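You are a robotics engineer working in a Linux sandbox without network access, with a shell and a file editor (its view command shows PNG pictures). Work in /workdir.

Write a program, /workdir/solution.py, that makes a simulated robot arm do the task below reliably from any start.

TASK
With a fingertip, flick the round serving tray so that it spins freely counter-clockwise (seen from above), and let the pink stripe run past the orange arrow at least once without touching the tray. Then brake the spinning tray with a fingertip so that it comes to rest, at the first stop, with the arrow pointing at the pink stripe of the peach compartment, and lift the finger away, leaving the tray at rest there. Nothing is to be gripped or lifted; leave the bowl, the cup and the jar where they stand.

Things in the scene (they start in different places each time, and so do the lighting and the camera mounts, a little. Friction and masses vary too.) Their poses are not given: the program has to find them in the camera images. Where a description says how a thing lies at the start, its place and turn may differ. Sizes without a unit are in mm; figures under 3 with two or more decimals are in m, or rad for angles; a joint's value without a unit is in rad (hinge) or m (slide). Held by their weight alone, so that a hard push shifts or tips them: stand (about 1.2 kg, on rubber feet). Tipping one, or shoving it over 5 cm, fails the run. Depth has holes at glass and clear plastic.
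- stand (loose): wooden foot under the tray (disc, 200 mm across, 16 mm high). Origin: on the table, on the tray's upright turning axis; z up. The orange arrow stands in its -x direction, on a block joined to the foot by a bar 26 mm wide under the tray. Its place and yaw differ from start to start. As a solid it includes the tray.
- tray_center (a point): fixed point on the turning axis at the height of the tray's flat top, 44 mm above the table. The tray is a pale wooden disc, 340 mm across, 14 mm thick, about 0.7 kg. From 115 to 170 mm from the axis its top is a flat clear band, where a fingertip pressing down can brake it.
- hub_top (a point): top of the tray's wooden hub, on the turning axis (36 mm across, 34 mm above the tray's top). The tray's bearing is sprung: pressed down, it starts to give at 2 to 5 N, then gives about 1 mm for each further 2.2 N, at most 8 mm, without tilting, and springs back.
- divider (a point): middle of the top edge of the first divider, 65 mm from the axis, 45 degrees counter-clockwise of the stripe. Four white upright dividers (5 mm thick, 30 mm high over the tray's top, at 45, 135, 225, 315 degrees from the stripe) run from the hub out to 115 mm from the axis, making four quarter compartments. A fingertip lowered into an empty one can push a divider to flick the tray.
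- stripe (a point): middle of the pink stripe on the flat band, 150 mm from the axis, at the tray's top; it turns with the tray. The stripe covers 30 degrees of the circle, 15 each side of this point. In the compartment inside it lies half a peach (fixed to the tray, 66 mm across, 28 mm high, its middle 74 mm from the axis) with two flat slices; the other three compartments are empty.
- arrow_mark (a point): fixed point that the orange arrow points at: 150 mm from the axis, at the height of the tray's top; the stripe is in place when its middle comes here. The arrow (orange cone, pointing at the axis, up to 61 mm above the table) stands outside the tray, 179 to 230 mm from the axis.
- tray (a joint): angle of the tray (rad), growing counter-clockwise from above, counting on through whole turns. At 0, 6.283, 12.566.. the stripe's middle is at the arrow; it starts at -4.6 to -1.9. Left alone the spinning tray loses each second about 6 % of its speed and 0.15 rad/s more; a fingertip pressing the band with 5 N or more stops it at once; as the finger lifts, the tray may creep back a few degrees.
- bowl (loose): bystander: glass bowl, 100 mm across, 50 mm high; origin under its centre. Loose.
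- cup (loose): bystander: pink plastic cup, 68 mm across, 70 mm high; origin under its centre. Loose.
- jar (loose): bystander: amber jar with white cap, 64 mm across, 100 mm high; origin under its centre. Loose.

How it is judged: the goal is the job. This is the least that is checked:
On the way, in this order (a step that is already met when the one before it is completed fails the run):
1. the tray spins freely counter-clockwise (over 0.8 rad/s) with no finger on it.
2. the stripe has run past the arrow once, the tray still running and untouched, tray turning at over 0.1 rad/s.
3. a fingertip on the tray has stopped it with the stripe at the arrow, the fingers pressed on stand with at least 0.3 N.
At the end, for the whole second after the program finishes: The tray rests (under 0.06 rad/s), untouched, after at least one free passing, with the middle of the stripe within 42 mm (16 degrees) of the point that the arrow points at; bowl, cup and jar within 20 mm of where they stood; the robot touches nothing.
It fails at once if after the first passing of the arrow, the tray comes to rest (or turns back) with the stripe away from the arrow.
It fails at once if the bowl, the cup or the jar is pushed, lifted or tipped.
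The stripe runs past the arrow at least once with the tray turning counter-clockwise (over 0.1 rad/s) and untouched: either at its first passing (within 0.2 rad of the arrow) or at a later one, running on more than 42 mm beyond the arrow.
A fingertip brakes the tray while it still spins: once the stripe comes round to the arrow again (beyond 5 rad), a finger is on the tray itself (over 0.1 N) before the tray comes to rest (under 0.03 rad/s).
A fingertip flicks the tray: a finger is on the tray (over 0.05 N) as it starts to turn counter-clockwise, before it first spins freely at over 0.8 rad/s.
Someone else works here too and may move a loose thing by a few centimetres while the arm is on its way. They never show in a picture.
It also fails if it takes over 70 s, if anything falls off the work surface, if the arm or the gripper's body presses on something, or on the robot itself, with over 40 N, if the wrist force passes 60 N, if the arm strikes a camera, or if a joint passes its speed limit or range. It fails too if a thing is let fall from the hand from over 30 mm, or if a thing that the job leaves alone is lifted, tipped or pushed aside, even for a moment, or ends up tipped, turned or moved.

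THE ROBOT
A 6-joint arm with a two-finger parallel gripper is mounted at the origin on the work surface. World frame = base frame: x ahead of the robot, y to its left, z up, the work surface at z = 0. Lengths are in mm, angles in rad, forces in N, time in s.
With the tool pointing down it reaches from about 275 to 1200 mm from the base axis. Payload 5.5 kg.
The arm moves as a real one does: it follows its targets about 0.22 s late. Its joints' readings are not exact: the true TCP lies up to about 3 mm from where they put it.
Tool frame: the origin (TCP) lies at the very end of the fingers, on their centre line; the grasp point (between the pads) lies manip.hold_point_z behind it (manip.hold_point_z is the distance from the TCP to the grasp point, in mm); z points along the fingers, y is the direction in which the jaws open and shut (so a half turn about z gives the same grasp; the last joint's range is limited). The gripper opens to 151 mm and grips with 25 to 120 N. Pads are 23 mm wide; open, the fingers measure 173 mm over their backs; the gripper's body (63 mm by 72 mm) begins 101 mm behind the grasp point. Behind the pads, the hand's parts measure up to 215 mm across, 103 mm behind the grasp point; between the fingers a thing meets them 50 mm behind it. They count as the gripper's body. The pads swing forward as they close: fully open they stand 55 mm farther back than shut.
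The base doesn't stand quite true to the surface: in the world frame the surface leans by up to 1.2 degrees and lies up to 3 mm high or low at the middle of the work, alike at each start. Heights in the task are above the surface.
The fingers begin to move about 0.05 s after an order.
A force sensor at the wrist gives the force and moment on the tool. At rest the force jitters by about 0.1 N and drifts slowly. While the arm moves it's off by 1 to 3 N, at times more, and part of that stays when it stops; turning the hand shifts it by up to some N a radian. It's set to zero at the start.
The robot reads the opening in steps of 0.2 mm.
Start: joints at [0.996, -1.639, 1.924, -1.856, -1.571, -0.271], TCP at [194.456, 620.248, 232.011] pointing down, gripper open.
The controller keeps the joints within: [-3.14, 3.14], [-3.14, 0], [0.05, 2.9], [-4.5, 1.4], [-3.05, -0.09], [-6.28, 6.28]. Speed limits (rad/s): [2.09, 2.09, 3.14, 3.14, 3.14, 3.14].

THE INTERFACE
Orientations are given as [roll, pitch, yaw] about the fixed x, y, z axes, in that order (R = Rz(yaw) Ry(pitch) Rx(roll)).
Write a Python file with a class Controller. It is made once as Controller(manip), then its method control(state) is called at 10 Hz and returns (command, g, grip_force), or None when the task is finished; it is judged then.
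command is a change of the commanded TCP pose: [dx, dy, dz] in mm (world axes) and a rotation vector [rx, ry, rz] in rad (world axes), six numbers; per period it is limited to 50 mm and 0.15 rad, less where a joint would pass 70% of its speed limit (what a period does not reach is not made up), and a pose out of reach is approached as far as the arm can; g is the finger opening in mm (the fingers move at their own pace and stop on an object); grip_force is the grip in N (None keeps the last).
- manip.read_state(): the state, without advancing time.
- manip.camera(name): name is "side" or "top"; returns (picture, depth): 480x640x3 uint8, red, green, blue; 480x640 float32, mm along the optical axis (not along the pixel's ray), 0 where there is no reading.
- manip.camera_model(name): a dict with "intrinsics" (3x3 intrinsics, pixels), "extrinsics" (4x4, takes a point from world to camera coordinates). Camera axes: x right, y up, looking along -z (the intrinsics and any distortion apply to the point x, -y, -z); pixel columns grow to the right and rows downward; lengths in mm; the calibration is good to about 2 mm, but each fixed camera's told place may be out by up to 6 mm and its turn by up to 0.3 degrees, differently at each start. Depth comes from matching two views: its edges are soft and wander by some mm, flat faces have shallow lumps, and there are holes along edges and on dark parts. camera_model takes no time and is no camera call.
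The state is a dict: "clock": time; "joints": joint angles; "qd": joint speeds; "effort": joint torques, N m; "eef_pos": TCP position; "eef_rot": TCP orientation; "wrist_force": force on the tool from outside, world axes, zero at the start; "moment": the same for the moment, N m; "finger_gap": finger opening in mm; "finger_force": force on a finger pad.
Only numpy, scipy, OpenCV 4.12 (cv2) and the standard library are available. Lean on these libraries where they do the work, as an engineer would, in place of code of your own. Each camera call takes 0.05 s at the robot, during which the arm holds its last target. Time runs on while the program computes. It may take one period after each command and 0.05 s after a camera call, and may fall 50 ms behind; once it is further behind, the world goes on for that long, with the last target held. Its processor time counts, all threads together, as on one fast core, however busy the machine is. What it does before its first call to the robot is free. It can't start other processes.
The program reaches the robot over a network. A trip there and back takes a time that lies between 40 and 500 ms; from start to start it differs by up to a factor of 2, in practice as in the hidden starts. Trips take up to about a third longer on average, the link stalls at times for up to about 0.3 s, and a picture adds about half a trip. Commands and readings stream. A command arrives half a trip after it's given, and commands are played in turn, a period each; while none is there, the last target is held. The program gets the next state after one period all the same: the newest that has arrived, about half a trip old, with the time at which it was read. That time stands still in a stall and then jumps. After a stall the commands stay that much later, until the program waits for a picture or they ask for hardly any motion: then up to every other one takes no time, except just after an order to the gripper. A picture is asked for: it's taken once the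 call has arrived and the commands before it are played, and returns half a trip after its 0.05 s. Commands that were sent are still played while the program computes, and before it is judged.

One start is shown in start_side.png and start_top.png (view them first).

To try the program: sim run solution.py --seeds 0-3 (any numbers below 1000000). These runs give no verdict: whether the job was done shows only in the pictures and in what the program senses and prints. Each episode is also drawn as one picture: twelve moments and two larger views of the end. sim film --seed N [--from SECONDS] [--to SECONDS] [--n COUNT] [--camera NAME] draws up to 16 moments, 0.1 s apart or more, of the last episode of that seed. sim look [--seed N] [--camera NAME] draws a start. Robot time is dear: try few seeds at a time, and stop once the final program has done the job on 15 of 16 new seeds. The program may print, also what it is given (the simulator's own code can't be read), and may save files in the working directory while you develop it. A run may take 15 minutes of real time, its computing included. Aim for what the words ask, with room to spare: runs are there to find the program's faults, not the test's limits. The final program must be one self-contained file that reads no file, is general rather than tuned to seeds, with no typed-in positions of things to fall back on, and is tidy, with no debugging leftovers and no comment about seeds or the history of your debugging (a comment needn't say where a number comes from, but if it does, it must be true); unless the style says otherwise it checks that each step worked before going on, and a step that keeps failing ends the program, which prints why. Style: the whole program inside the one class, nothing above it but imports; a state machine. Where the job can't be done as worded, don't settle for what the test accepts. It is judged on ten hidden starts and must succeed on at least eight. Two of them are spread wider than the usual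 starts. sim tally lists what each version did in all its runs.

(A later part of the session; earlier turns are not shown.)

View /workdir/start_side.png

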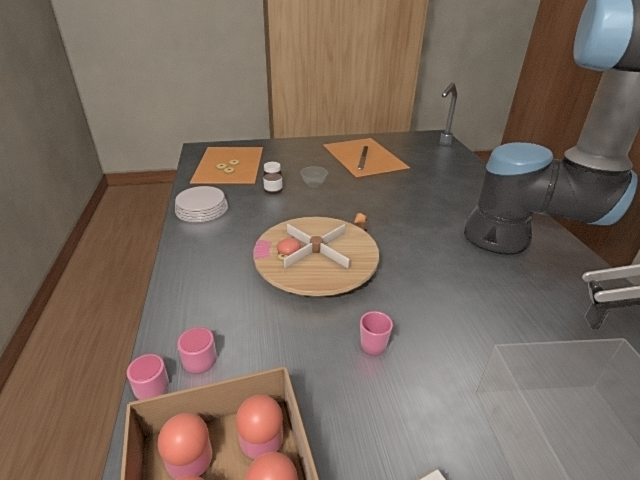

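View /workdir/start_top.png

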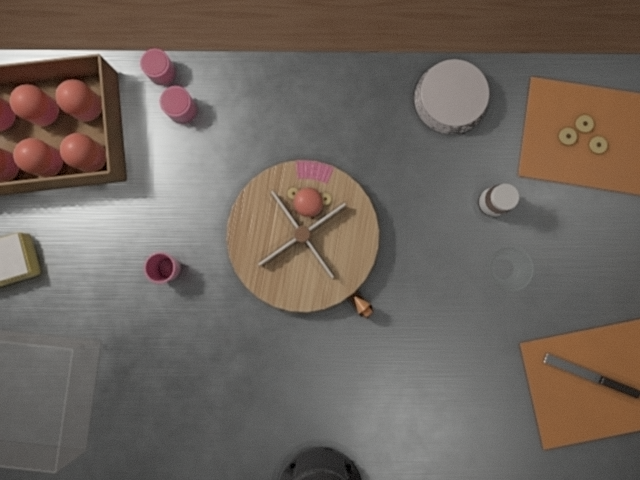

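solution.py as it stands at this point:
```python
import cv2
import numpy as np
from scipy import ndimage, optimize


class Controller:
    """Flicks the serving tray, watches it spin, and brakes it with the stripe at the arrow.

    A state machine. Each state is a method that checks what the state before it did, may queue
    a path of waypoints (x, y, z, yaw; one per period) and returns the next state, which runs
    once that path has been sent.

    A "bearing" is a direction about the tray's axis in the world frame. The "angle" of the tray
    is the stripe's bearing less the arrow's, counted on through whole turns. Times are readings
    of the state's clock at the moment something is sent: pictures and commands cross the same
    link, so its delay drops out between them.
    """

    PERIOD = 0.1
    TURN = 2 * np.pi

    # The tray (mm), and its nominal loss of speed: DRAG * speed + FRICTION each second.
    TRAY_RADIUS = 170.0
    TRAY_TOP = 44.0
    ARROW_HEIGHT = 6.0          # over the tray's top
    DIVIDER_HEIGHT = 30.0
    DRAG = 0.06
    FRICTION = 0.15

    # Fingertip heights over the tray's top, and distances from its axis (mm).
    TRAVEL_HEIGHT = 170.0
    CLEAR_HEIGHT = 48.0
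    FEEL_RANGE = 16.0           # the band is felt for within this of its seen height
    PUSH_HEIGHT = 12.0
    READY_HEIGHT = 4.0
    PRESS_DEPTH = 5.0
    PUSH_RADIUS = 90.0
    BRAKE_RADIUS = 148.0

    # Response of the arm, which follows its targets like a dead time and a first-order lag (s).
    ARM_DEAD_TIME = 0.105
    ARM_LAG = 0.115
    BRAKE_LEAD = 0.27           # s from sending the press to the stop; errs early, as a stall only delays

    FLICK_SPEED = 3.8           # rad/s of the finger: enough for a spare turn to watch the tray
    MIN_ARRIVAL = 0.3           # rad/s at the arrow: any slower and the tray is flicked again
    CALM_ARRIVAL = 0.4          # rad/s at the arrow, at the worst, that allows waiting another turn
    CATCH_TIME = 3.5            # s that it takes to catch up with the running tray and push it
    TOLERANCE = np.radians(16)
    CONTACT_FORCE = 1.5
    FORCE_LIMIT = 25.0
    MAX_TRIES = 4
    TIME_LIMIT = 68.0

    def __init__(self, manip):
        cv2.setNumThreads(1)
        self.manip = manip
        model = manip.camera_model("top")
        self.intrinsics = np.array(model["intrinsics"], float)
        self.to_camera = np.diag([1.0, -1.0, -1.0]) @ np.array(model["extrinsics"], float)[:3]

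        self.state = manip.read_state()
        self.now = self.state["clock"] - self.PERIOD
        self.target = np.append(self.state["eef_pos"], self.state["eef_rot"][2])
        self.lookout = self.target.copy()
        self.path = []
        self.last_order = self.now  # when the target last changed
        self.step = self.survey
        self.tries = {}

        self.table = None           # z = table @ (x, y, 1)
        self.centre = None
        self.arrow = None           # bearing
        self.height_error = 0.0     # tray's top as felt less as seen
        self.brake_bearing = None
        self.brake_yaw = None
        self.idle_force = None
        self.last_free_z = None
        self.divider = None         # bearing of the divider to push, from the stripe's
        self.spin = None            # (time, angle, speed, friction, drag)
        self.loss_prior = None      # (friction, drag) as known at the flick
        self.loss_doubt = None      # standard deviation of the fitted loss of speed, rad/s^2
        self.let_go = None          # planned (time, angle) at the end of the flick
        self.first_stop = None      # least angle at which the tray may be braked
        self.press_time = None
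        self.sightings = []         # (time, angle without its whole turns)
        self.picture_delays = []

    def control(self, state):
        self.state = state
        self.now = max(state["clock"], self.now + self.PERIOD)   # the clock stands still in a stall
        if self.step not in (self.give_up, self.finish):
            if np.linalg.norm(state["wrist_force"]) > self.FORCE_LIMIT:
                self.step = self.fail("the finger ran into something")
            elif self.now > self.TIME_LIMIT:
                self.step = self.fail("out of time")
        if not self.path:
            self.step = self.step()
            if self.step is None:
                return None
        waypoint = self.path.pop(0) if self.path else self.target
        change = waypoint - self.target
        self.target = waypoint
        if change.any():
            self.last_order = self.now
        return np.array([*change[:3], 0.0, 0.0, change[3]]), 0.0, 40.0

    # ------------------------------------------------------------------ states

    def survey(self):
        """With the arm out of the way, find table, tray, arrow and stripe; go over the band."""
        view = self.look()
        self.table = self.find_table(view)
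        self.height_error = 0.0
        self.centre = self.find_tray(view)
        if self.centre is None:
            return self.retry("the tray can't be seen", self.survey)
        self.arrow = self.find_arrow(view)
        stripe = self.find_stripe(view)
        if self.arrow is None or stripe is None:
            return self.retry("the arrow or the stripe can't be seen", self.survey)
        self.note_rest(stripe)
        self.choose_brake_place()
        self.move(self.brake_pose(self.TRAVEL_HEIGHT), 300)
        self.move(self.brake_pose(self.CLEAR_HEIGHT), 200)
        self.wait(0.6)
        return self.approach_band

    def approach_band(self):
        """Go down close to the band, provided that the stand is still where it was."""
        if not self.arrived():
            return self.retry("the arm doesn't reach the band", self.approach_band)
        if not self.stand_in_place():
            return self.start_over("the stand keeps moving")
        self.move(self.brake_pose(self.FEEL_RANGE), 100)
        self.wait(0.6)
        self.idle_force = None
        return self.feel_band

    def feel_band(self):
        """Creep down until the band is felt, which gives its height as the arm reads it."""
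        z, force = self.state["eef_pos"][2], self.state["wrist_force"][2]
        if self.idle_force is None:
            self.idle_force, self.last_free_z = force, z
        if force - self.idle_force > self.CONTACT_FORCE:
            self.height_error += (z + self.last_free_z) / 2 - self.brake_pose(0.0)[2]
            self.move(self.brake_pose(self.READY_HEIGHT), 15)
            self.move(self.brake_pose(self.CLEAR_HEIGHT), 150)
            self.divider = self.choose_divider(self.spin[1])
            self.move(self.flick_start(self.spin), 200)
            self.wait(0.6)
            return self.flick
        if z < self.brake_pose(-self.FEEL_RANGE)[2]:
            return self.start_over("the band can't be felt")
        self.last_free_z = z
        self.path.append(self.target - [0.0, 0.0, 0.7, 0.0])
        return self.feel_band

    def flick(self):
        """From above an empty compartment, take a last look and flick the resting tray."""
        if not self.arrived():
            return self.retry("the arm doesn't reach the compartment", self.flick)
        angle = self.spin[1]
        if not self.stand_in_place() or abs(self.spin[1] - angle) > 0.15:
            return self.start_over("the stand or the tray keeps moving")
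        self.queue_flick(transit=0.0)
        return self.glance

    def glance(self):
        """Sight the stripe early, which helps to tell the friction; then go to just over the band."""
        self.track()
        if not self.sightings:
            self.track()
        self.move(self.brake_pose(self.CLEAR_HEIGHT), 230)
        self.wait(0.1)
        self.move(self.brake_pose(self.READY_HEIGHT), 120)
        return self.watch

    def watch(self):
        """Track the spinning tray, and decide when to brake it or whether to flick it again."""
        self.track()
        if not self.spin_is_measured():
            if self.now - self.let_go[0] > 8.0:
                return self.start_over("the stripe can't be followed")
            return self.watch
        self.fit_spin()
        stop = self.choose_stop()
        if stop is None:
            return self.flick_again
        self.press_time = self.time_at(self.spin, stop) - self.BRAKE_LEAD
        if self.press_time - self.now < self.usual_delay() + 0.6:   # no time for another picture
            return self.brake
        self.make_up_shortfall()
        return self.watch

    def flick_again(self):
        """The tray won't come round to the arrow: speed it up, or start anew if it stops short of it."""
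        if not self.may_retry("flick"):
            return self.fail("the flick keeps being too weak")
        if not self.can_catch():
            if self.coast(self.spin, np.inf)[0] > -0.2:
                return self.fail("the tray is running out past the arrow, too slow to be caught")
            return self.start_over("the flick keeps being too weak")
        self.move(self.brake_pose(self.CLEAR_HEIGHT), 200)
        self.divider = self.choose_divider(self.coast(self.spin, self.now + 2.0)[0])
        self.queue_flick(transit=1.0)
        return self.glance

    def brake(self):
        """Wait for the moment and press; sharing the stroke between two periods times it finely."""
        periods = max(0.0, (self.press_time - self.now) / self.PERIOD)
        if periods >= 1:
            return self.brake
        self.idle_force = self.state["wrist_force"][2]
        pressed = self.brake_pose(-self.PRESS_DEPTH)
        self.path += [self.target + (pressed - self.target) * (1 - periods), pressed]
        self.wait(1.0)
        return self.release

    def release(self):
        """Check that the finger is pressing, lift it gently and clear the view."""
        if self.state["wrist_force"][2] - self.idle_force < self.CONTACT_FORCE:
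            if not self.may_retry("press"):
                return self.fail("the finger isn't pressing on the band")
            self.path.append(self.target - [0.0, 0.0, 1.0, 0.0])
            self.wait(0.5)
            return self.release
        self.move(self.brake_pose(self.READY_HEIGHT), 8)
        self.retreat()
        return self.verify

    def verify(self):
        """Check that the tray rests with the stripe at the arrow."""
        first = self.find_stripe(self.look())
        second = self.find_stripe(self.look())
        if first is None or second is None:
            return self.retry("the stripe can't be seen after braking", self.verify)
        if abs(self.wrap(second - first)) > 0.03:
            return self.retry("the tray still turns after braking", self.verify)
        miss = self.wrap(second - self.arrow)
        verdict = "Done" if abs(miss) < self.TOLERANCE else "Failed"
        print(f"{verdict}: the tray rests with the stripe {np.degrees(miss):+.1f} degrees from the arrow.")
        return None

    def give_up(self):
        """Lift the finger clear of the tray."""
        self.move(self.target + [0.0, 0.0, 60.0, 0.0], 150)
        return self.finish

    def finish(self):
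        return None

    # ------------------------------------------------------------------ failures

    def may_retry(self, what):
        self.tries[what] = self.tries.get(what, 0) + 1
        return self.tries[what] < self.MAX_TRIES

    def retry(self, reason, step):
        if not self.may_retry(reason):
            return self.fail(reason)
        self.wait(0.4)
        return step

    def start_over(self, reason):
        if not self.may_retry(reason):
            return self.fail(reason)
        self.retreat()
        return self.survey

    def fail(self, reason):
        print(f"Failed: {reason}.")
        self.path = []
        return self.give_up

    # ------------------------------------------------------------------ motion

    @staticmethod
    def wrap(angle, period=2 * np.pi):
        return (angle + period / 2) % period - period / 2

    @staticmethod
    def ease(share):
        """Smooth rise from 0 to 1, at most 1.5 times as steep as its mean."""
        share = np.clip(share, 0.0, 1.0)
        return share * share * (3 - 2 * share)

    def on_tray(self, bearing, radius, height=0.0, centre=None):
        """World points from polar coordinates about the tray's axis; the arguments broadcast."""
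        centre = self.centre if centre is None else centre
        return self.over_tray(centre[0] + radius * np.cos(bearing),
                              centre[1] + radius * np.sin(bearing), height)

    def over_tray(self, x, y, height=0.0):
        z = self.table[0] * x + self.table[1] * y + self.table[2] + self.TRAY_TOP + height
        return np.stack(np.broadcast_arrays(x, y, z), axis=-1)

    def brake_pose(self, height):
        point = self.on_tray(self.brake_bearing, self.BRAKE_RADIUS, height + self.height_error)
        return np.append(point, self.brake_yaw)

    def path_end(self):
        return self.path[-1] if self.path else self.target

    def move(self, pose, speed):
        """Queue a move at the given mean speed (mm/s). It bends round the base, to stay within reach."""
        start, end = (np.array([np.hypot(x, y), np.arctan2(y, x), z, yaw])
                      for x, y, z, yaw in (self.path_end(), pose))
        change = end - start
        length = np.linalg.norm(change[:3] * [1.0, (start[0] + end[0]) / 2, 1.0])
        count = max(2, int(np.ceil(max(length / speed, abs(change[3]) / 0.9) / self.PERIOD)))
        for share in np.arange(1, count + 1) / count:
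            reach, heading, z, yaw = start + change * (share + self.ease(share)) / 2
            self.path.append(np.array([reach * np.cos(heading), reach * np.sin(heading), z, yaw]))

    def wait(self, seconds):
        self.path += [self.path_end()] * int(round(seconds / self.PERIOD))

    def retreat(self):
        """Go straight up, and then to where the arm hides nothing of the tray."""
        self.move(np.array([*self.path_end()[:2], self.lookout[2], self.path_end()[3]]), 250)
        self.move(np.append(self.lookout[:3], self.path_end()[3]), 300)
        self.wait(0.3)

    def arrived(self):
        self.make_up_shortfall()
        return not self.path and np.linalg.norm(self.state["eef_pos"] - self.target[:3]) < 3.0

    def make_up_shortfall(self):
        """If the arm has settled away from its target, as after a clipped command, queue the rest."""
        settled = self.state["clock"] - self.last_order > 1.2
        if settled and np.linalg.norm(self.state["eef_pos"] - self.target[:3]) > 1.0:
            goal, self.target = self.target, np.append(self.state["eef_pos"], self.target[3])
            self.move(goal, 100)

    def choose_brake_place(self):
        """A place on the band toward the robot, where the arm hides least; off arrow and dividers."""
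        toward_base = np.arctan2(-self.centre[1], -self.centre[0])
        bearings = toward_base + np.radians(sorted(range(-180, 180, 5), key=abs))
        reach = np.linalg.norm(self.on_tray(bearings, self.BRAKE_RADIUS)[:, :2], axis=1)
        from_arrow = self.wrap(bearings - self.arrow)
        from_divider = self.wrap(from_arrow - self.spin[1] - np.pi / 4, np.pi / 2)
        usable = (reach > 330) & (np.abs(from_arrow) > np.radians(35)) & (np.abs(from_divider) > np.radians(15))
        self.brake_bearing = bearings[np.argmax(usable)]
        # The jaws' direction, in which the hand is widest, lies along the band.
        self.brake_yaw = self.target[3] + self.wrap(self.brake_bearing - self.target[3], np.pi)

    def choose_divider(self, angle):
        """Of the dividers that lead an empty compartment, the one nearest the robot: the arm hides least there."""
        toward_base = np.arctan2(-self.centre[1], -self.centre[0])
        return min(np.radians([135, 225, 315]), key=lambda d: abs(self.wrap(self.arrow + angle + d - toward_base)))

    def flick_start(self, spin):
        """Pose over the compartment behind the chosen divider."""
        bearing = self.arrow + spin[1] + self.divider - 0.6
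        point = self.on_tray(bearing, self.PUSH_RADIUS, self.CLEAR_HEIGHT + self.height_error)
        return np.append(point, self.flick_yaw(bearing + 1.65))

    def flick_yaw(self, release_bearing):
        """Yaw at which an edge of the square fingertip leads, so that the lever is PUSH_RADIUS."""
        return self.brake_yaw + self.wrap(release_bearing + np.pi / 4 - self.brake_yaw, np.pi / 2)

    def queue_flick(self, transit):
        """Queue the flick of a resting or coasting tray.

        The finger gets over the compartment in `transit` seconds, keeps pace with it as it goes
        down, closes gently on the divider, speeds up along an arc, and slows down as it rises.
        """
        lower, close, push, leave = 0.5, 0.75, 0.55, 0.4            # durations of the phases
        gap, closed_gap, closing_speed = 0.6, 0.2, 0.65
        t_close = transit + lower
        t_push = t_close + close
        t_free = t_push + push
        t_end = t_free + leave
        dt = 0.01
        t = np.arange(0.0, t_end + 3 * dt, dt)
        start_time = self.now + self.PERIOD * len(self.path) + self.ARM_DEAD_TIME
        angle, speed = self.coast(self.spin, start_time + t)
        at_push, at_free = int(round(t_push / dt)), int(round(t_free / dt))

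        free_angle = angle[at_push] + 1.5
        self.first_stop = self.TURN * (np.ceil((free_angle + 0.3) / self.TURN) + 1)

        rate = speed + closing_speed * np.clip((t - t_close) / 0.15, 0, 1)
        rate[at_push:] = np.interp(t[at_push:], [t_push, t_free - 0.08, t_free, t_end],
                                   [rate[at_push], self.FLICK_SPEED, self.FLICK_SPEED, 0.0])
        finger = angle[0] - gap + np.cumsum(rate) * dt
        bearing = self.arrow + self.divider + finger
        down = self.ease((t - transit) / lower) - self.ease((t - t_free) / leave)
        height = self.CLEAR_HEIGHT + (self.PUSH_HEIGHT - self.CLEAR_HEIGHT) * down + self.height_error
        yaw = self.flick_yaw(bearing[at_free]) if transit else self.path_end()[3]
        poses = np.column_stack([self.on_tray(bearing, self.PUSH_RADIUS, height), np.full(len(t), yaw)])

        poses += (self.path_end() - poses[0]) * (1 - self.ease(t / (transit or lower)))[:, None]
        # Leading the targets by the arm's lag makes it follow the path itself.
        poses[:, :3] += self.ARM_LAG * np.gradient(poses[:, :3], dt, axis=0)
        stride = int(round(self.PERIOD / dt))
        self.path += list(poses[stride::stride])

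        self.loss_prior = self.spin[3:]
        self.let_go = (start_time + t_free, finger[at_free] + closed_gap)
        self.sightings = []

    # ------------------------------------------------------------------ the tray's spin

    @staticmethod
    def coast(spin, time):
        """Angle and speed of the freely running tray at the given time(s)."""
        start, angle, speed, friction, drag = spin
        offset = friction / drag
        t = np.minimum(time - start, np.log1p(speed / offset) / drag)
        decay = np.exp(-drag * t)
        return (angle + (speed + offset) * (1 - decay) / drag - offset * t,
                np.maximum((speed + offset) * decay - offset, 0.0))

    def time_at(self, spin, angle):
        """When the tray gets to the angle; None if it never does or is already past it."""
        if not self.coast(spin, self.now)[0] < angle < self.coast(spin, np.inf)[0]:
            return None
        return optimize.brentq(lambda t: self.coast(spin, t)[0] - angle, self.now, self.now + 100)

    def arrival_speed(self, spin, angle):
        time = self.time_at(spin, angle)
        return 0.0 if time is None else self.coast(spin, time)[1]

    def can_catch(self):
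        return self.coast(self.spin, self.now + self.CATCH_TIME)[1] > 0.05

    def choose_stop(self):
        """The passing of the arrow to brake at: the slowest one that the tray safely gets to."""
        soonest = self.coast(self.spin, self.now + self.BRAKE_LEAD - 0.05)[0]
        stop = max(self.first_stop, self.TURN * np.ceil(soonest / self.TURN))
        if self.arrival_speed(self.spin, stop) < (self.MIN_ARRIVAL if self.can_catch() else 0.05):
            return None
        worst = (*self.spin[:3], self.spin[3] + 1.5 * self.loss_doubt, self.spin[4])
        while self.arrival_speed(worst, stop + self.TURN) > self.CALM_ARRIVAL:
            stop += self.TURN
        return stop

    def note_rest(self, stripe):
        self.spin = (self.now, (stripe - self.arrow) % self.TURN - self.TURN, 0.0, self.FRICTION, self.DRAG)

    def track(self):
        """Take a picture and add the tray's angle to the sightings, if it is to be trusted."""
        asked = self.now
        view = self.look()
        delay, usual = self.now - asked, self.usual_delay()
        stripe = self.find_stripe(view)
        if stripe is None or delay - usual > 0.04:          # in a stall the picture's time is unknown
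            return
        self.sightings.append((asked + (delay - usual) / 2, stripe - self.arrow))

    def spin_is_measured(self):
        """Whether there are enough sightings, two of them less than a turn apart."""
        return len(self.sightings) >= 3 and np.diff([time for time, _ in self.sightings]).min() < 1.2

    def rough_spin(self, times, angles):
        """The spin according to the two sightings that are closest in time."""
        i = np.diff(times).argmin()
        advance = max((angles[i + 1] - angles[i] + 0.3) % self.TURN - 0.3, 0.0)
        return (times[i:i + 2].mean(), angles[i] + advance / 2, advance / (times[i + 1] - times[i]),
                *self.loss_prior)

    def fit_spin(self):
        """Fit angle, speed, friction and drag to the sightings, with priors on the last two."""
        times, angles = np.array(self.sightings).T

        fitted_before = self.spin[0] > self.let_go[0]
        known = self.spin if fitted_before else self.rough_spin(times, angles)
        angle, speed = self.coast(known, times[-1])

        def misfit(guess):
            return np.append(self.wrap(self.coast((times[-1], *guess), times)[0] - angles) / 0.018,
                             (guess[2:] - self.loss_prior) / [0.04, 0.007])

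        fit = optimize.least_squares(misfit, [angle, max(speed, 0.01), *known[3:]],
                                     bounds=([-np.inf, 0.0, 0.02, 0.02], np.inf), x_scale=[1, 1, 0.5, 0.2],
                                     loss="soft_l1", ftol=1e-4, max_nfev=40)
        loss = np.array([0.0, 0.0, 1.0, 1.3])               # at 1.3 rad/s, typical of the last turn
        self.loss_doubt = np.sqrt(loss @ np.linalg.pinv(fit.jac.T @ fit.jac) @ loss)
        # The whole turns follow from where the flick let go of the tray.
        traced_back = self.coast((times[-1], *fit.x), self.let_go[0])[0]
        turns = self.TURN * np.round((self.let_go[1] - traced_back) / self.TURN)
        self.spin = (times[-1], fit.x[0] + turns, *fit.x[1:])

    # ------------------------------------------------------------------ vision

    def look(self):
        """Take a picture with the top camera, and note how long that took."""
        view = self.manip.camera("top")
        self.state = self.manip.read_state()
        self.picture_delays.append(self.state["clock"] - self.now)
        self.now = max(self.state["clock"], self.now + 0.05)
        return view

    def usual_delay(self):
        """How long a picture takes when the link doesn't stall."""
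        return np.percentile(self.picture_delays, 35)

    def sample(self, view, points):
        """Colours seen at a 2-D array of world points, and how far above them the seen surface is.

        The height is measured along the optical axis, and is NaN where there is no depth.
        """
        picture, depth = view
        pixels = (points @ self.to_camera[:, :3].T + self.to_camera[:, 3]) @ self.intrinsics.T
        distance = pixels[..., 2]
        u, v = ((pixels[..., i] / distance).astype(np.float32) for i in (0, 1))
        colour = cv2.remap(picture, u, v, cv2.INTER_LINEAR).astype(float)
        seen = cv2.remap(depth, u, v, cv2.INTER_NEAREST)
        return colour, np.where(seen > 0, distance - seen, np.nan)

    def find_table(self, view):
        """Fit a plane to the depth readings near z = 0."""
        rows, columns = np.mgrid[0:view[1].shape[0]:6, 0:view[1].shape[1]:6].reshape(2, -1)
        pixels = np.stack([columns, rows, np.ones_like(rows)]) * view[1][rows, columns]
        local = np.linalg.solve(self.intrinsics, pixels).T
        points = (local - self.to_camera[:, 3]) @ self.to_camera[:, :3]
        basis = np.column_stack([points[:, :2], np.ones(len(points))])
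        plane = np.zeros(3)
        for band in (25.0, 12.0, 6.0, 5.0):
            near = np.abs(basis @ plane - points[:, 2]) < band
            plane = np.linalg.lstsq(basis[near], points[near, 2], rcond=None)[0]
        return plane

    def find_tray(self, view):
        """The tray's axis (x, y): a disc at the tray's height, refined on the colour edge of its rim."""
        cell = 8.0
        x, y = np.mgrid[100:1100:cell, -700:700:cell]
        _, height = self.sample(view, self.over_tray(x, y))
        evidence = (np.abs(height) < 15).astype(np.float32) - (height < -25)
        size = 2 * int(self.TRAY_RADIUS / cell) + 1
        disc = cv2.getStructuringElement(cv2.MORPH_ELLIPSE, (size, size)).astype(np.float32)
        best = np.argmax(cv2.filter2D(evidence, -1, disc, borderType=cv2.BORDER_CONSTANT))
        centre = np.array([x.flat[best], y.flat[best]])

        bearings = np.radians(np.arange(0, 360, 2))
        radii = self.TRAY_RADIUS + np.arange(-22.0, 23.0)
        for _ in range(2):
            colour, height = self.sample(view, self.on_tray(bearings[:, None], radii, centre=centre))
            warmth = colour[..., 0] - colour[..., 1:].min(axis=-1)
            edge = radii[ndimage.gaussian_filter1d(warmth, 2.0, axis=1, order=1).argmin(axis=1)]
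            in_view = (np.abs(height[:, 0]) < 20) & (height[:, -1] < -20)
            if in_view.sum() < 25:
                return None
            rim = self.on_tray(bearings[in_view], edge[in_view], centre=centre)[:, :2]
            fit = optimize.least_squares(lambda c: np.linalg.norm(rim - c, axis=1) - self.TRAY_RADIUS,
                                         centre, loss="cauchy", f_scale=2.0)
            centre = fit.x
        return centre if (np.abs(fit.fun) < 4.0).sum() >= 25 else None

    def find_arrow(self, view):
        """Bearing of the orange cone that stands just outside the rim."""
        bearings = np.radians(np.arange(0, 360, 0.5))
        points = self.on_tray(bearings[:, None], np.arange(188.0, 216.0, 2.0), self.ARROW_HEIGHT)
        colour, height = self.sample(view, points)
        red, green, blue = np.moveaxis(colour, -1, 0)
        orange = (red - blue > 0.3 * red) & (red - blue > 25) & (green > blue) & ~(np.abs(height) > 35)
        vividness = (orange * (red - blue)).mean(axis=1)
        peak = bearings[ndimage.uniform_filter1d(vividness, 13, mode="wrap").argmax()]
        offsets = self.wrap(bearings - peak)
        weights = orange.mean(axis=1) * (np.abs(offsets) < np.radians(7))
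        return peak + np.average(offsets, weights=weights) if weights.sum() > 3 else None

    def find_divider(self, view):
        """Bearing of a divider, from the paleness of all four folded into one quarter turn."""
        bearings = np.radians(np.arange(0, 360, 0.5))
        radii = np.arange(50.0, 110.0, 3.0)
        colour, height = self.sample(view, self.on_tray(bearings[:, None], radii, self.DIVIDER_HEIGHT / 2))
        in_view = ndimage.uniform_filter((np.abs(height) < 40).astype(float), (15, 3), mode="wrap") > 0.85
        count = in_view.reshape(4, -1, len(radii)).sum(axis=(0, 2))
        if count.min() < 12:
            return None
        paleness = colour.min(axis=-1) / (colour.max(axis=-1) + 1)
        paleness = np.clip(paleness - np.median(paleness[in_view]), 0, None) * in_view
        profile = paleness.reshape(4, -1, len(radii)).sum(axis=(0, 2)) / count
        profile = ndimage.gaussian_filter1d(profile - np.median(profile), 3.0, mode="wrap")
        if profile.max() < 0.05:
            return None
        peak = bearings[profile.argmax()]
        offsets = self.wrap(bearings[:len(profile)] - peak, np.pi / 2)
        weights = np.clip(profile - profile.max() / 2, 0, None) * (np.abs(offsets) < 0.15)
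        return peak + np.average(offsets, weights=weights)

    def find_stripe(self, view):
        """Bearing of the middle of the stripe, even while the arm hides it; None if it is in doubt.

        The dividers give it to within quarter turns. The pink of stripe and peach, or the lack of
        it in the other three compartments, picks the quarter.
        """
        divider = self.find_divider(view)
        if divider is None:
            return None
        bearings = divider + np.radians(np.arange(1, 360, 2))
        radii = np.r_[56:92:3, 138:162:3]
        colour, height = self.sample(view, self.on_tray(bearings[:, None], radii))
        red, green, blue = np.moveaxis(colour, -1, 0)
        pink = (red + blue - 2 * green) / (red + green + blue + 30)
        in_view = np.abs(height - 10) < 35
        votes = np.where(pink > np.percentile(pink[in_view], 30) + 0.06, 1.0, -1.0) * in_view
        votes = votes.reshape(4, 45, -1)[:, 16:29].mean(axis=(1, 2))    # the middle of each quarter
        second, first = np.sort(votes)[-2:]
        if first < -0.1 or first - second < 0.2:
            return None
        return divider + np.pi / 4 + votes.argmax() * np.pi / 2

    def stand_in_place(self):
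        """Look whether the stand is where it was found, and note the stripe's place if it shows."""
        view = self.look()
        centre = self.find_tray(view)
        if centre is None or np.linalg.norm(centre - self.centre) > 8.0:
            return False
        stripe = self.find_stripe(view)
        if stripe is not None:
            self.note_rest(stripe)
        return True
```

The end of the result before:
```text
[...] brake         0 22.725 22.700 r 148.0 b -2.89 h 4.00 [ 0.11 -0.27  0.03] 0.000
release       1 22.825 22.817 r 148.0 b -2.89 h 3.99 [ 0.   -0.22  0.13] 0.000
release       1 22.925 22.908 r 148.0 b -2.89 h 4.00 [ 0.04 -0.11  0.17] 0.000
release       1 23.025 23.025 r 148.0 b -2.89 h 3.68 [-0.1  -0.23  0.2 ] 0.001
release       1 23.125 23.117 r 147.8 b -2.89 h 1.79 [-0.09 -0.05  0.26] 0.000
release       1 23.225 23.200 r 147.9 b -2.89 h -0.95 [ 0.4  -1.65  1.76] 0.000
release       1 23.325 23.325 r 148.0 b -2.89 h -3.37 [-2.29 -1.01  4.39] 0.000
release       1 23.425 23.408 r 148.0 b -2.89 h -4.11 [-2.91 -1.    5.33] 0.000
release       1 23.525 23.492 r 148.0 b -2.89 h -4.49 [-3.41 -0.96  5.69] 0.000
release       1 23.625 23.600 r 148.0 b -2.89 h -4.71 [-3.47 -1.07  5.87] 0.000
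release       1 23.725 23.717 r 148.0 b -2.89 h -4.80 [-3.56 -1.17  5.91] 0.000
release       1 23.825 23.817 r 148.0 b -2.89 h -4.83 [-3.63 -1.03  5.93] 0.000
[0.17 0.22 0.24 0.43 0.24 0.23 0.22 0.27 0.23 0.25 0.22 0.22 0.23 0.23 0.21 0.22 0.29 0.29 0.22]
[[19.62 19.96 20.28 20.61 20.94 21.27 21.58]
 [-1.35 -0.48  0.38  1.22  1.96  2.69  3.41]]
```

```bash
cd /workdir; python3 - <<'E'
s=open('solution.py').read()
def rep(a,b,n=1):
    global s
    assert s.count(a)==n,(s.count(a),a); s=s.replace(a,b)
rep("then go to just over the band.","then go over the band.")
rep('''        self.wait(0.1)
        self.move(self.brake_pose(self.READY_HEIGHT), 120)
''','''        return self.get_ready

    def get_ready(self):
        """Sight the stripe while the arm settles, and go down to just over the band."""
        self.track()
        self.move(self.brake_pose(self.READY_HEIGHT), 120)
''')
rep('''self.usual_delay() + 0.6:   # no time for another picture
            return self.brake
''','''self.usual_delay() + 0.4:   # no time for a picture and a stall
            return self.brake()
''')
rep("BRAKE_LEAD = 0.27 ","BRAKE_LEAD = 0.26 ")
rep('''        self.track()
        if not self.spin_is_measured():''','''        self.track()
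        if not self.spin_is_measured():''')
rep('"""Of the dividers that lead an empty compartment, the one nearest the robot: the arm hides least there."""','"""Of the dividers that lead an empty compartment, the one nearest the robot."""')
rep("key=lambda d: abs(self.wrap(self.arrow + angle + d - toward_base)))","\n                   key=lambda d: abs(self.wrap(self.arrow + angle + d - toward_base)))")
s=s.replace("315]), \n","315]),\n")
rep("    def flick_start(self, spin):","    def flick_start(self):")
rep("self.arrow + spin[1] + self.divider - 0.6","self.arrow + self.spin[1] + self.divider - self.START_GAP")
rep("self.flick_start(self.spin)","self.flick_start()")
rep("gap, closed_gap, closing_speed = 0.6, 0.2, 0.65","contact_gap, closing_speed = 0.2, 0.65                      # rad, rad/s")
rep("angle[0] - gap +","angle[0] - self.START_GAP +")
rep("finger[at_free] + closed_gap","finger[at_free] + contact_gap")
rep("        free_angle = angle[at_push] + 1.5\n        self.first_stop = self.TURN * (np.ceil((free_angle + 0.3) / self.TURN) + 1)\n\n","")
rep("        self.sightings = []\n\n","        free_passing = self.TURN * np.ceil((self.let_go[1] + 0.3) / self.TURN)\n        self.first_stop = free_passing + self.TURN\n        self.sightings = []\n\n")
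rep("self.flick_yaw(bearing + 1.65)","self.flick_yaw(bearing + self.FLICK_ARC)")
rep("    MIN_ARRIVAL =","    START_GAP = 0.6             # rad behind the divider at which the finger goes down\n    FLICK_ARC = 1.65            # rad that the finger sweeps until it lets go of a tray that was at rest\n    MIN_ARRIVAL =")
open('solution.py','w').write(s)
E
sed -n 15,235p solution.py; sim run solution.py --seeds 200-205 | grep -v drawn
```

```text
    of the state's clock at the moment something is sent: pictures and commands cross the same
    link, so its delay drops out between them.
    """

    PERIOD = 0.1
    TURN = 2 * np.pi

    # The tray (mm), and its nominal loss of speed: DRAG * speed + FRICTION each second.
    TRAY_RADIUS = 170.0
    TRAY_TOP = 44.0
    ARROW_HEIGHT = 6.0          # over the tray's top
    DIVIDER_HEIGHT = 30.0
    DRAG = 0.06
    FRICTION = 0.15

    # Fingertip heights over the tray's top, and distances from its axis (mm).
    TRAVEL_HEIGHT = 170.0
    CLEAR_HEIGHT = 48.0
    FEEL_RANGE = 16.0           # the band is felt for within this of its seen height
    PUSH_HEIGHT = 12.0
    READY_HEIGHT = 4.0
    PRESS_DEPTH = 5.0
    PUSH_RADIUS = 90.0
    BRAKE_RADIUS = 148.0

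    # Response of the arm, which follows its targets like a dead time and a first-order lag (s).
    ARM_DEAD_TIME = 0.105
    ARM_LAG = 0.115
    BRAKE_LEAD = 0.26           # s from sending the press to the stop; errs early, as a stall only delays

    FLICK_SPEED = 3.8           # rad/s of the finger: enough for a spare turn to watch the tray
    START_GAP = 0.6             # rad behind the divider at which the finger goes down
    FLICK_ARC = 1.65            # rad that the finger sweeps until it lets go of a tray that was at rest
    MIN_ARRIVAL = 0.3           # rad/s at the arrow: any slower and the tray is flicked again
    CALM_ARRIVAL = 0.4          # rad/s at the arrow, at the worst, that allows waiting another turn
    CATCH_TIME = 3.5            # s that it takes to catch up with the running tray and push it
    TOLERANCE = np.radians(16)
    CONTACT_FORCE = 1.5
    FORCE_LIMIT = 25.0
    MAX_TRIES = 4
    TIME_LIMIT = 68.0

    def __init__(self, manip):
        cv2.setNumThreads(1)
        self.manip = manip
        model = manip.camera_model("top")
        self.intrinsics = np.array(model["intrinsics"], float)
        self.to_camera = np.diag([1.0, -1.0, -1.0]) @ np.array(model["extrinsics"], float)[:3]

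        self.state = manip.read_state()
        self.now = self.state["clock"] - self.PERIOD
        self.target = np.append(self.state["eef_pos"], self.state["eef_rot"][2])
        self.lookout = self.target.copy()
        self.path = []
        self.last_order = self.now  # when the target last changed
        self.step = self.survey
        self.tries = {}

        self.table = None           # z = table @ (x, y, 1)
        self.centre = None
        self.arrow = None           # bearing
        self.height_error = 0.0     # tray's top as felt less as seen
        self.brake_bearing = None
        self.brake_yaw = None
        self.idle_force = None
        self.last_free_z = None
        self.divider = None         # bearing of the divider to push, from the stripe's
        self.spin = None            # (time, angle, speed, friction, drag)
        self.loss_prior = None      # (friction, drag) as known at the flick
        self.loss_doubt = None      # standard deviation of the fitted loss of speed, rad/s^2
        self.let_go = None          # planned (time, angle) at the end of the flick
        self.first_stop = None      # least angle at which the tray may be braked
        self.press_time = None
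        self.sightings = []         # (time, angle without its whole turns)
        self.picture_delays = []

    def control(self, state):
        self.state = state
        self.now = max(state["clock"], self.now + self.PERIOD)   # the clock stands still in a stall
        if self.step not in (self.give_up, self.finish):
            if np.linalg.norm(state["wrist_force"]) > self.FORCE_LIMIT:
                self.step = self.fail("the finger ran into something")
            elif self.now > self.TIME_LIMIT:
                self.step = self.fail("out of time")
        if not self.path:
            self.step = self.step()
            if self.step is None:
                return None
        waypoint = self.path.pop(0) if self.path else self.target
        change = waypoint - self.target
        self.target = waypoint
        if change.any():
            self.last_order = self.now
        return np.array([*change[:3], 0.0, 0.0, change[3]]), 0.0, 40.0

    # ------------------------------------------------------------------ states

    def survey(self):
        """With the arm out of the way, find table, tray, arrow and stripe; go over the band."""
        view = self.look()
        self.table = self.find_table(view)
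        self.height_error = 0.0
        self.centre = self.find_tray(view)
        if self.centre is None:
            return self.retry("the tray can't be seen", self.survey)
        self.arrow = self.find_arrow(view)
        stripe = self.find_stripe(view)
        if self.arrow is None or stripe is None:
            return self.retry("the arrow or the stripe can't be seen", self.survey)
        self.note_rest(stripe)
        self.choose_brake_place()
        self.move(self.brake_pose(self.TRAVEL_HEIGHT), 300)
        self.move(self.brake_pose(self.CLEAR_HEIGHT), 200)
        self.wait(0.6)
        return self.approach_band

    def approach_band(self):
        """Go down close to the band, provided that the stand is still where it was."""
        if not self.arrived():
            return self.retry("the arm doesn't reach the band", self.approach_band)
        if not self.stand_in_place():
            return self.start_over("the stand keeps moving")
        self.move(self.brake_pose(self.FEEL_RANGE), 100)
        self.wait(0.6)
        self.idle_force = None
        return self.feel_band

    def feel_band(self):
        """Creep down until the band is felt, which gives its height as the arm reads it."""
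        z, force = self.state["eef_pos"][2], self.state["wrist_force"][2]
        if self.idle_force is None:
            self.idle_force, self.last_free_z = force, z
        if force - self.idle_force > self.CONTACT_FORCE:
            self.height_error += (z + self.last_free_z) / 2 - self.brake_pose(0.0)[2]
            self.move(self.brake_pose(self.READY_HEIGHT), 15)
            self.move(self.brake_pose(self.CLEAR_HEIGHT), 150)
            self.divider = self.choose_divider(self.spin[1])
            self.move(self.flick_start(), 200)
            self.wait(0.6)
            return self.flick
        if z < self.brake_pose(-self.FEEL_RANGE)[2]:
            return self.start_over("the band can't be felt")
        self.last_free_z = z
        self.path.append(self.target - [0.0, 0.0, 0.7, 0.0])
        return self.feel_band

    def flick(self):
        """From above an empty compartment, take a last look and flick the resting tray."""
        if not self.arrived():
            return self.retry("the arm doesn't reach the compartment", self.flick)
        angle = self.spin[1]
        if not self.stand_in_place() or abs(self.spin[1] - angle) > 0.15:
            return self.start_over("the stand or the tray keeps moving")
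        self.queue_flick(transit=0.0)
        return self.glance

    def glance(self):
        """Sight the stripe early, which helps to tell the friction; then go over the band."""
        self.track()
        if not self.sightings:
            self.track()
        self.move(self.brake_pose(self.CLEAR_HEIGHT), 230)
        return self.get_ready

    def get_ready(self):
        """Sight the stripe while the arm settles, and go down to just over the band."""
        self.track()
        self.move(self.brake_pose(self.READY_HEIGHT), 120)
        return self.watch

    def watch(self):
        """Track the spinning tray, and decide when to brake it or whether to flick it again."""
        self.track()
        if not self.spin_is_measured():
            if self.now - self.let_go[0] > 8.0:
                return self.start_over("the stripe can't be followed")
            return self.watch
        self.fit_spin()
        stop = self.choose_stop()
        if stop is None:
            return self.flick_again
        self.press_time = self.time_at(self.spin, stop) - self.BRAKE_LEAD
        if self.press_time - self.now < self.usual_delay() + 0.4:   # no time for a picture and a stall
            return self.brake()
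        self.make_up_shortfall()
        return self.watch

    def flick_again(self):
        """The tray won't come round to the arrow: speed it up, or start anew if it stops short of it."""
        if not self.may_retry("flick"):
            return self.fail("the flick keeps being too weak")
        if not self.can_catch():
            if self.coast(self.spin, np.inf)[0] > -0.2:
                return self.fail("the tray is running out past the arrow, too slow to be caught")
            return self.start_over("the flick keeps being too weak")
        self.move(self.brake_pose(self.CLEAR_HEIGHT), 200)
        self.divider = self.choose_divider(self.coast(self.spin, self.now + 2.0)[0])
        self.queue_flick(transit=1.0)
        return self.glance

    def brake(self):
        """Wait for the moment and press; sharing the stroke between two periods times it finely."""
        periods = max(0.0, (self.press_time - self.now) / self.PERIOD)
        if periods >= 1:
            return self.brake
        self.idle_force = self.state["wrist_force"][2]
        pressed = self.brake_pose(-self.PRESS_DEPTH)
        self.path += [self.target + (pressed - self.target) * (1 - periods), pressed]
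        self.wait(1.0)
        return self.release

    def release(self):
        """Check that the finger is pressing, lift it gently and clear the view."""
        if self.state["wrist_force"][2] - self.idle_force < self.CONTACT_FORCE:
            if not self.may_retry("press"):
                return self.fail("the finger isn't pressing on the band")
            self.path.append(self.target - [0.0, 0.0, 1.0, 0.0])
            self.wait(0.5)
            return self.release
        self.move(self.brake_pose(self.READY_HEIGHT), 8)
        self.retreat()
seed 200: ran (25.23 s)
  peaks (forces smoothed over 0.04 s; joint_speed as a share of its limit): {'wrist_N': 6.64, 'joint_speed': 0.35}
  printed:
    Done: the tray rests with the stripe -1.2 degrees from the arrow.
seed 201: ran (26.11 s)
  peaks (forces smoothed over 0.04 s; joint_speed as a share of its limit): {'wrist_N': 6.96, 'joint_speed': 0.33}
  printed:
    Done: the tray rests with the stripe +0.7 degrees from the arrow.
seed 202: ran (28.42 s)
  peaks (forces smoothed over 0.04 s; joint_speed as a share of its limit): {'wrist_N': 6.73, 'joint_speed': 0.35}
  printed:
    Done: the tray rests with the stripe -1.3 degrees from the arrow.
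seed 203: ran (37.05 s)
  peaks (forces smoothed over 0.04 s; joint_speed as a share of its limit): {'wrist_N': 6.42, 'joint_speed': 0.33}; upsets: ['stand was moved 23 mm at 4.1 s']
  printed:
    Done: the tray rests with the stripe -1.7 degrees from the arrow.
seed 204: ran (25.94 s)
  peaks (forces smoothed over 0.04 s; joint_speed as a share of its limit): {'wrist_N': 7.11, 'joint_speed': 0.31}
  printed:
    Done: the tray rests with the stripe -1.9 degrees from the arrow.
seed 205: ran (36.41 s)
  peaks (forces smoothed over 0.04 s; joint_speed as a share of its limit): {'wrist_N': 5.83, 'joint_speed': 0.33}; upsets: ['stand was moved 21 mm at 3.7 s']
  printed:
    Done: the tray rests with the stripe +2.0 degrees from the arrow.
6 run
```

```bash
cd /workdir; sim run solution.py --seeds 206-215 | grep -v -e drawn -e printed; sim tally; python3 - <<'E'
import cv2,glob,numpy as np
ims=[]
for s in range(200,216):
    im=cv2.imread(sorted(glob.glob(f'pics/film_*_{s}.png'))[-1])[675:1125,0:600][60:400,70:540].copy()
    cv2.putText(im,str(s),(5,20),0,.7,(0,255,255),2); ims.append(im)
cv2.imwrite('pics/m.png',np.vstack([np.hstack(ims[i:i+4]) for i in range(0,16,4)]))
E
sim film --seed 204 --from 11 --to 20 --n 16 --camera top
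```

View /workdir/pics/m.png

```text
seed 206: ran (31.29 s)
  peaks (forces smoothed over 0.04 s; joint_speed as a share of its limit): {'wrist_N': 7.48, 'joint_speed': 0.35}; upsets: ['stand was moved 22 mm at 3.6 s']
    Done: the tray rests with the stripe +0.3 degrees from the arrow.
seed 207: ran (37.33 s)
  peaks (forces smoothed over 0.04 s; joint_speed as a share of its limit): {'wrist_N': 6.82, 'joint_speed': 0.44}; upsets: ['stand was moved 16 mm at 2.6 s']
    Done: the tray rests with the stripe -2.0 degrees from the arrow.
seed 208: ran (23.37 s)
  peaks (forces smoothed over 0.04 s; joint_speed as a share of its limit): {'wrist_N': 7.54, 'joint_speed': 0.31}
    Done: the tray rests with the stripe -3.0 degrees from the arrow.
seed 209: ran (22.57 s)
  peaks (forces smoothed over 0.04 s; joint_speed as a share of its limit): {'wrist_N': 8.15, 'joint_speed': 0.37}
    Done: the tray rests with the stripe -11.3 degrees from the arrow.
seed 210: ran (36.69 s)
  peaks (forces smoothed over 0.04 s; joint_speed as a share of its limit): {'wrist_N': 6.27, 'joint_speed': 0.33}; upsets: ['stand was moved 23 mm at 2.8 s']
    Done: the tray rests with the stripe -0.3 degrees from the arrow.
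seed 211: ran (31.97 s)
  peaks (forces smoothed over 0.04 s; joint_speed as a share of its limit): {'wrist_N': 7.33, 'joint_speed': 0.34}; upsets: ['stand was moved 22 mm at 3.0 s']
    Done: the tray rests with the stripe -1.4 degrees from the arrow.
seed 212: ran (29.87 s)
  peaks (forces smoothed over 0.04 s; joint_speed as a share of its limit): {'wrist_N': 6.11, 'joint_speed': 0.46}
    Done: the tray rests with the stripe +0.9 degrees from the arrow.
seed 213: ran (33.21 s)
  peaks (forces smoothed over 0.04 s; joint_speed as a share of its limit): {'wrist_N': 5.83, 'joint_speed': 0.33}
    Done: the tray rests with the stripe +0.1 degrees from the arrow.
seed 214: ran (37.15 s)
  peaks (forces smoothed over 0.04 s; joint_speed as a share of its limit): {'wrist_N': 6.64, 'joint_speed': 0.33}; upsets: ['stand was moved 24 mm at 3.1 s']
    Done: the tray rests with the stripe -3.0 degrees from the arrow.
seed 215: ran (35.33 s)
  peaks (forces smoothed over 0.04 s; joint_speed as a share of its limit): {'wrist_N': 6.69, 'joint_speed': 0.48}; upsets: ['stand was moved 25 mm at 2.7 s']
    Done: the tray rests with the stripe -1.0 degrees from the arrow.
10 run
versions 1-2: 2 runs
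version 3, dev/logged.py: 4 runs, on seeds 2-5; peak wrist force 7 N, highest fall 0 mm, largest shift of a thing to be left alone 0 mm
version 4, dev/logged_weak.py: 2 runs, on seeds 6-7; peak wrist force 6 N, highest fall 0 mm, largest shift of a thing to be left alone 0 mm
version 5, dev/logged.py: 4 runs, on seeds 8-11; peak wrist force 8 N, highest fall 0 mm, largest shift of a thing to be left alone 0 mm
version 6, solution.py: 16 runs, on seeds 100-115; peak wrist force 8 N, highest fall 0 mm, largest shift of a thing to be left alone 0 mm
version 7, dev/logged.py: 1 runs, on seeds 107; peak wrist force 8 N, highest fall 0 mm, largest shift of a thing to be left alone 0 mm
version 8, dev/logged.py: 2 runs, on seeds 6,107; peak wrist force 8 N, highest fall 0 mm, largest shift of a thing to be left alone 0 mm
version 9, dev/spindown.py: 2 runs, on seeds 6,107; peak wrist force 5 N, highest fall 0 mm, largest shift of a thing to be left alone 0 mm
version 10, dev/logged.py: 2 runs, on seeds 6,107; peak wrist force 8 N, highest fall 0 mm, largest shift of a thing to be left alone 0 mm
version 11, dev/logged_weak.py: 1 runs, on seeds 7; peak wrist force 5 N, highest fall 0 mm, largest shift of a thing to be left alone 0 mm
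version 12, dev/logged.py: 1 runs, on seeds 107; peak wrist force 8 N, highest fall 0 mm, largest shift of a thing to be left alone 0 mm
version 13, dev/logged_weak.py: 1 runs, on seeds 7; peak wrist force 7 N, highest fall 0 mm, largest shift of a thing to be left alone 0 mm
version 14, solution.py as it stands: 16 runs, on seeds 200-215; peak wrist force 8 N, highest fall 0 mm, largest shift of a thing to be left alone 0 mm
picture: /workdir/pics/part_2_204.png
```

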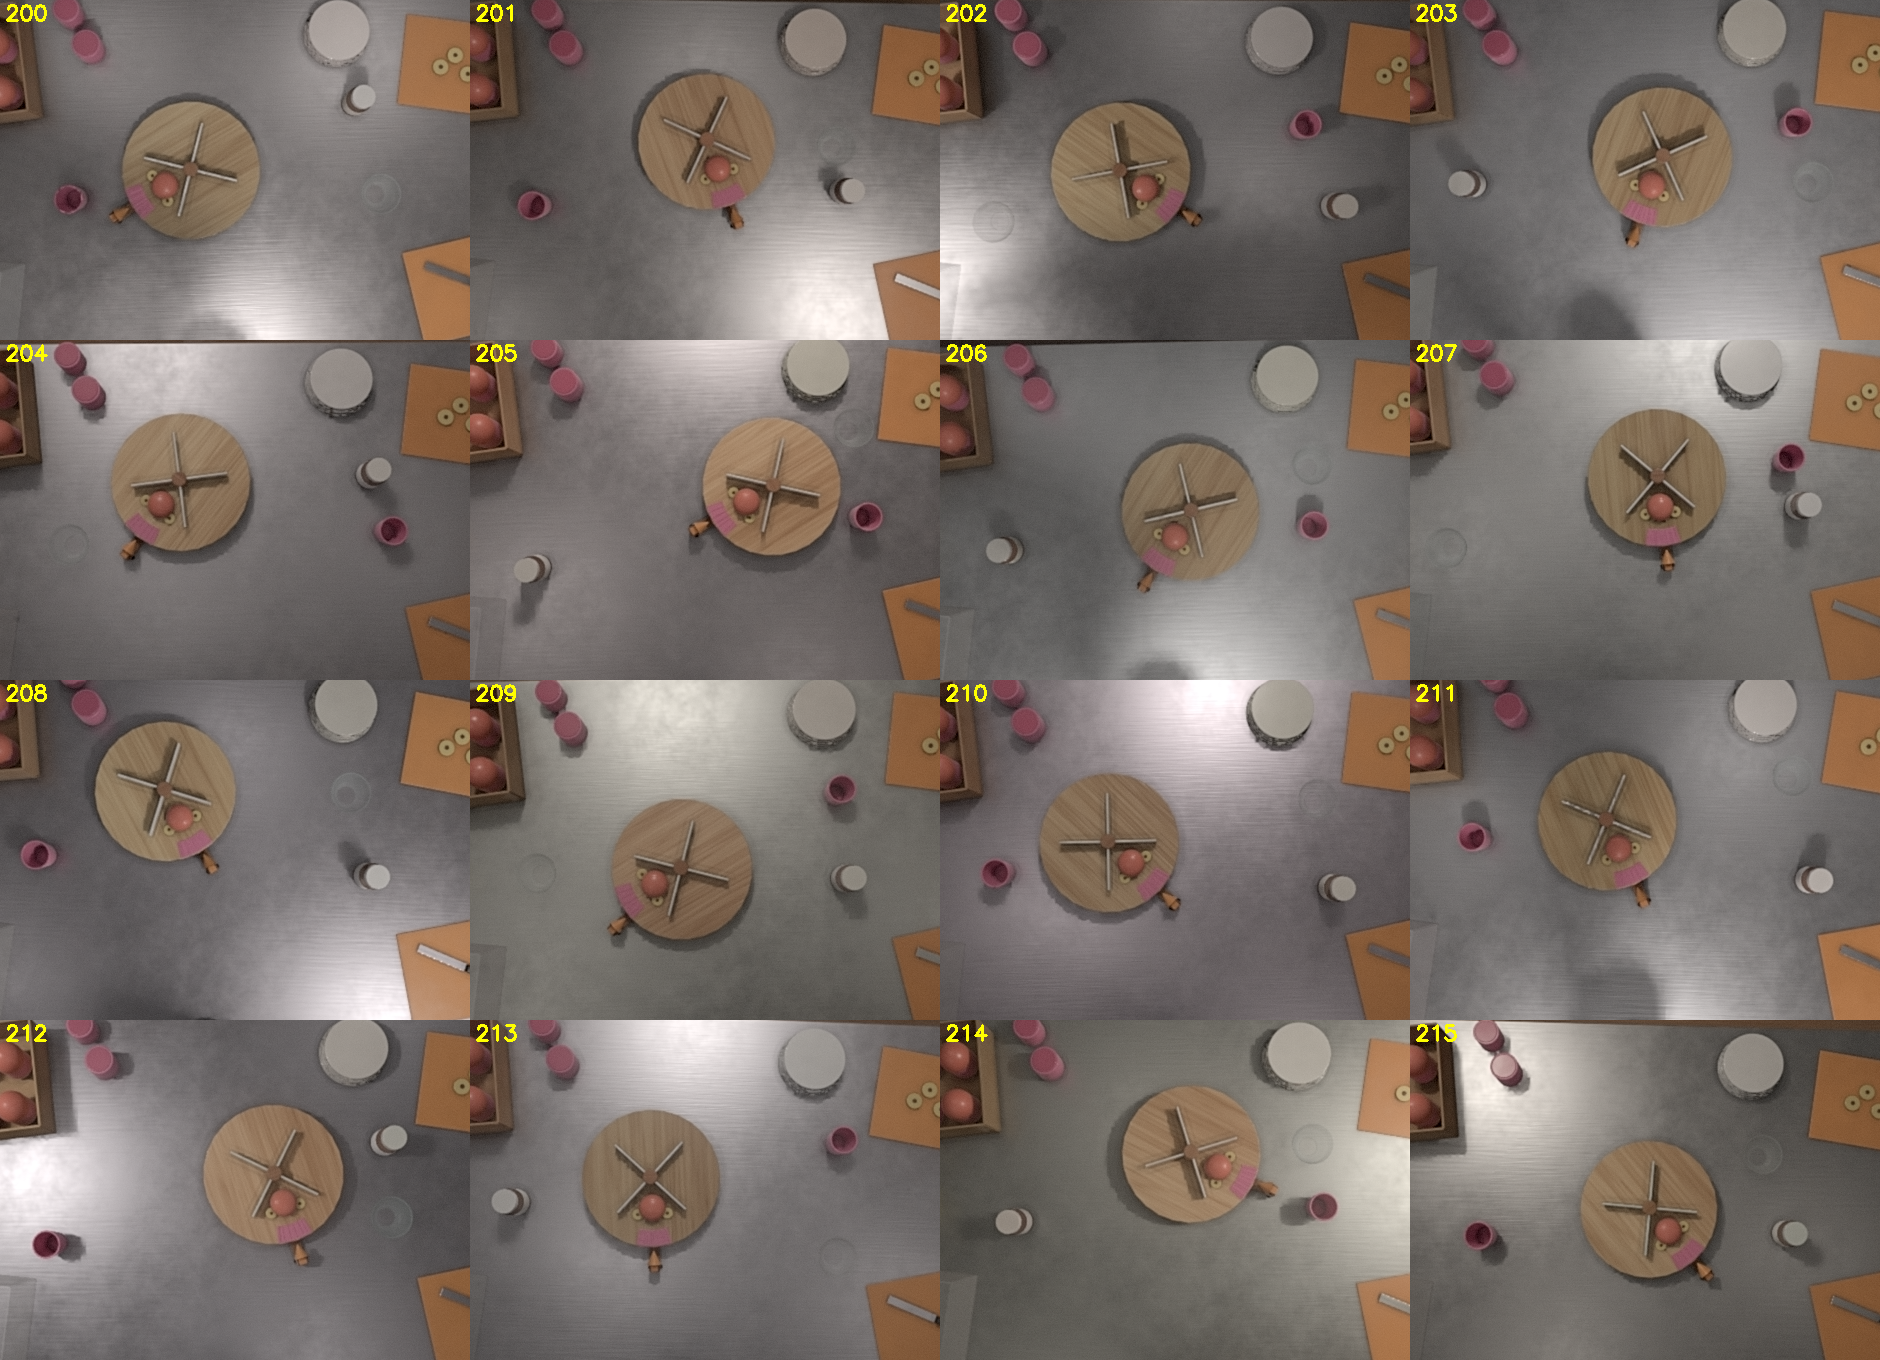

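```bash
cd /workdir; sim film --seed 209 --from 10 --to 17.5 --n 16 --camera top; grep -nE "seed|debug|pickle|open\(" solution.py; python3 -m py_compile solution.py && wc -l solution.py
```

View /workdir/pics/part_3_209.png

```text
picture: /workdir/pics/part_3_209.png
622 solution.py
```

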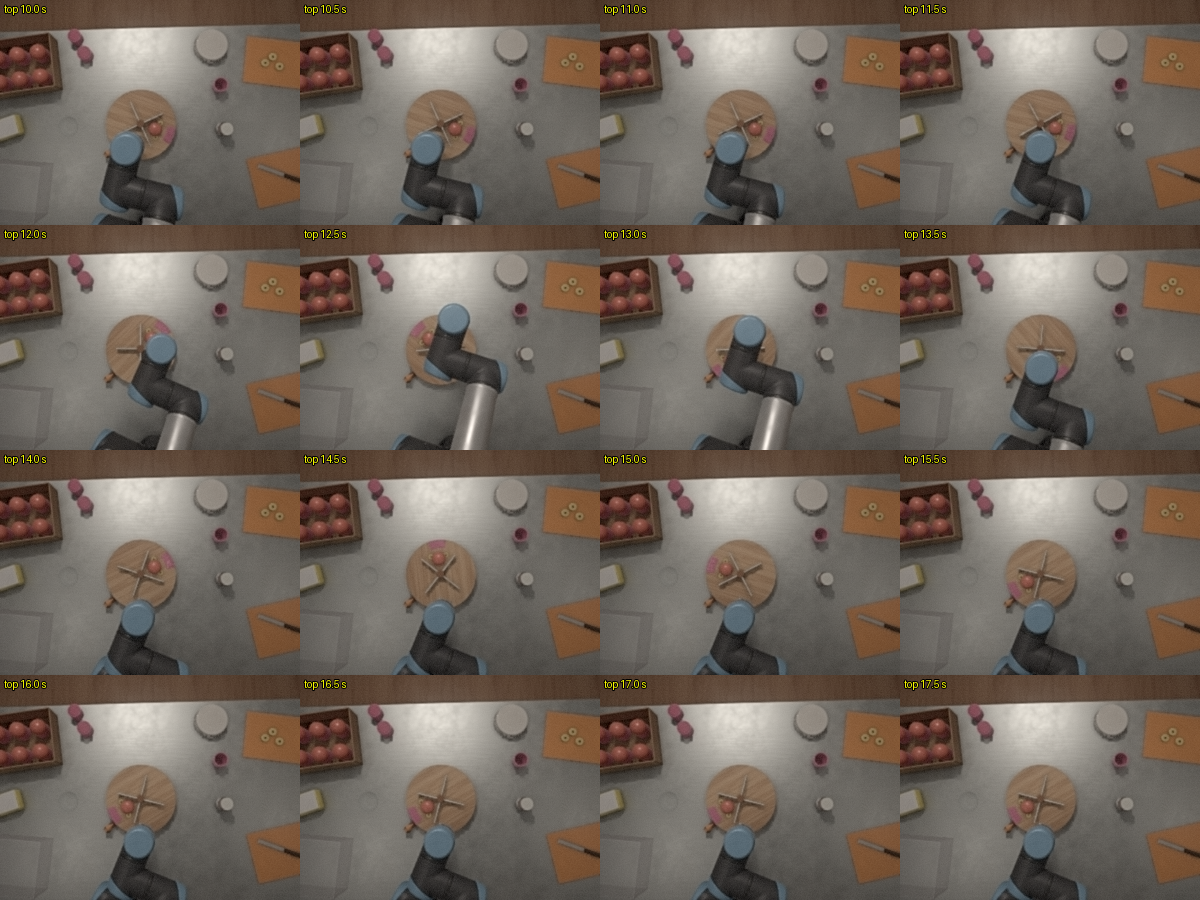

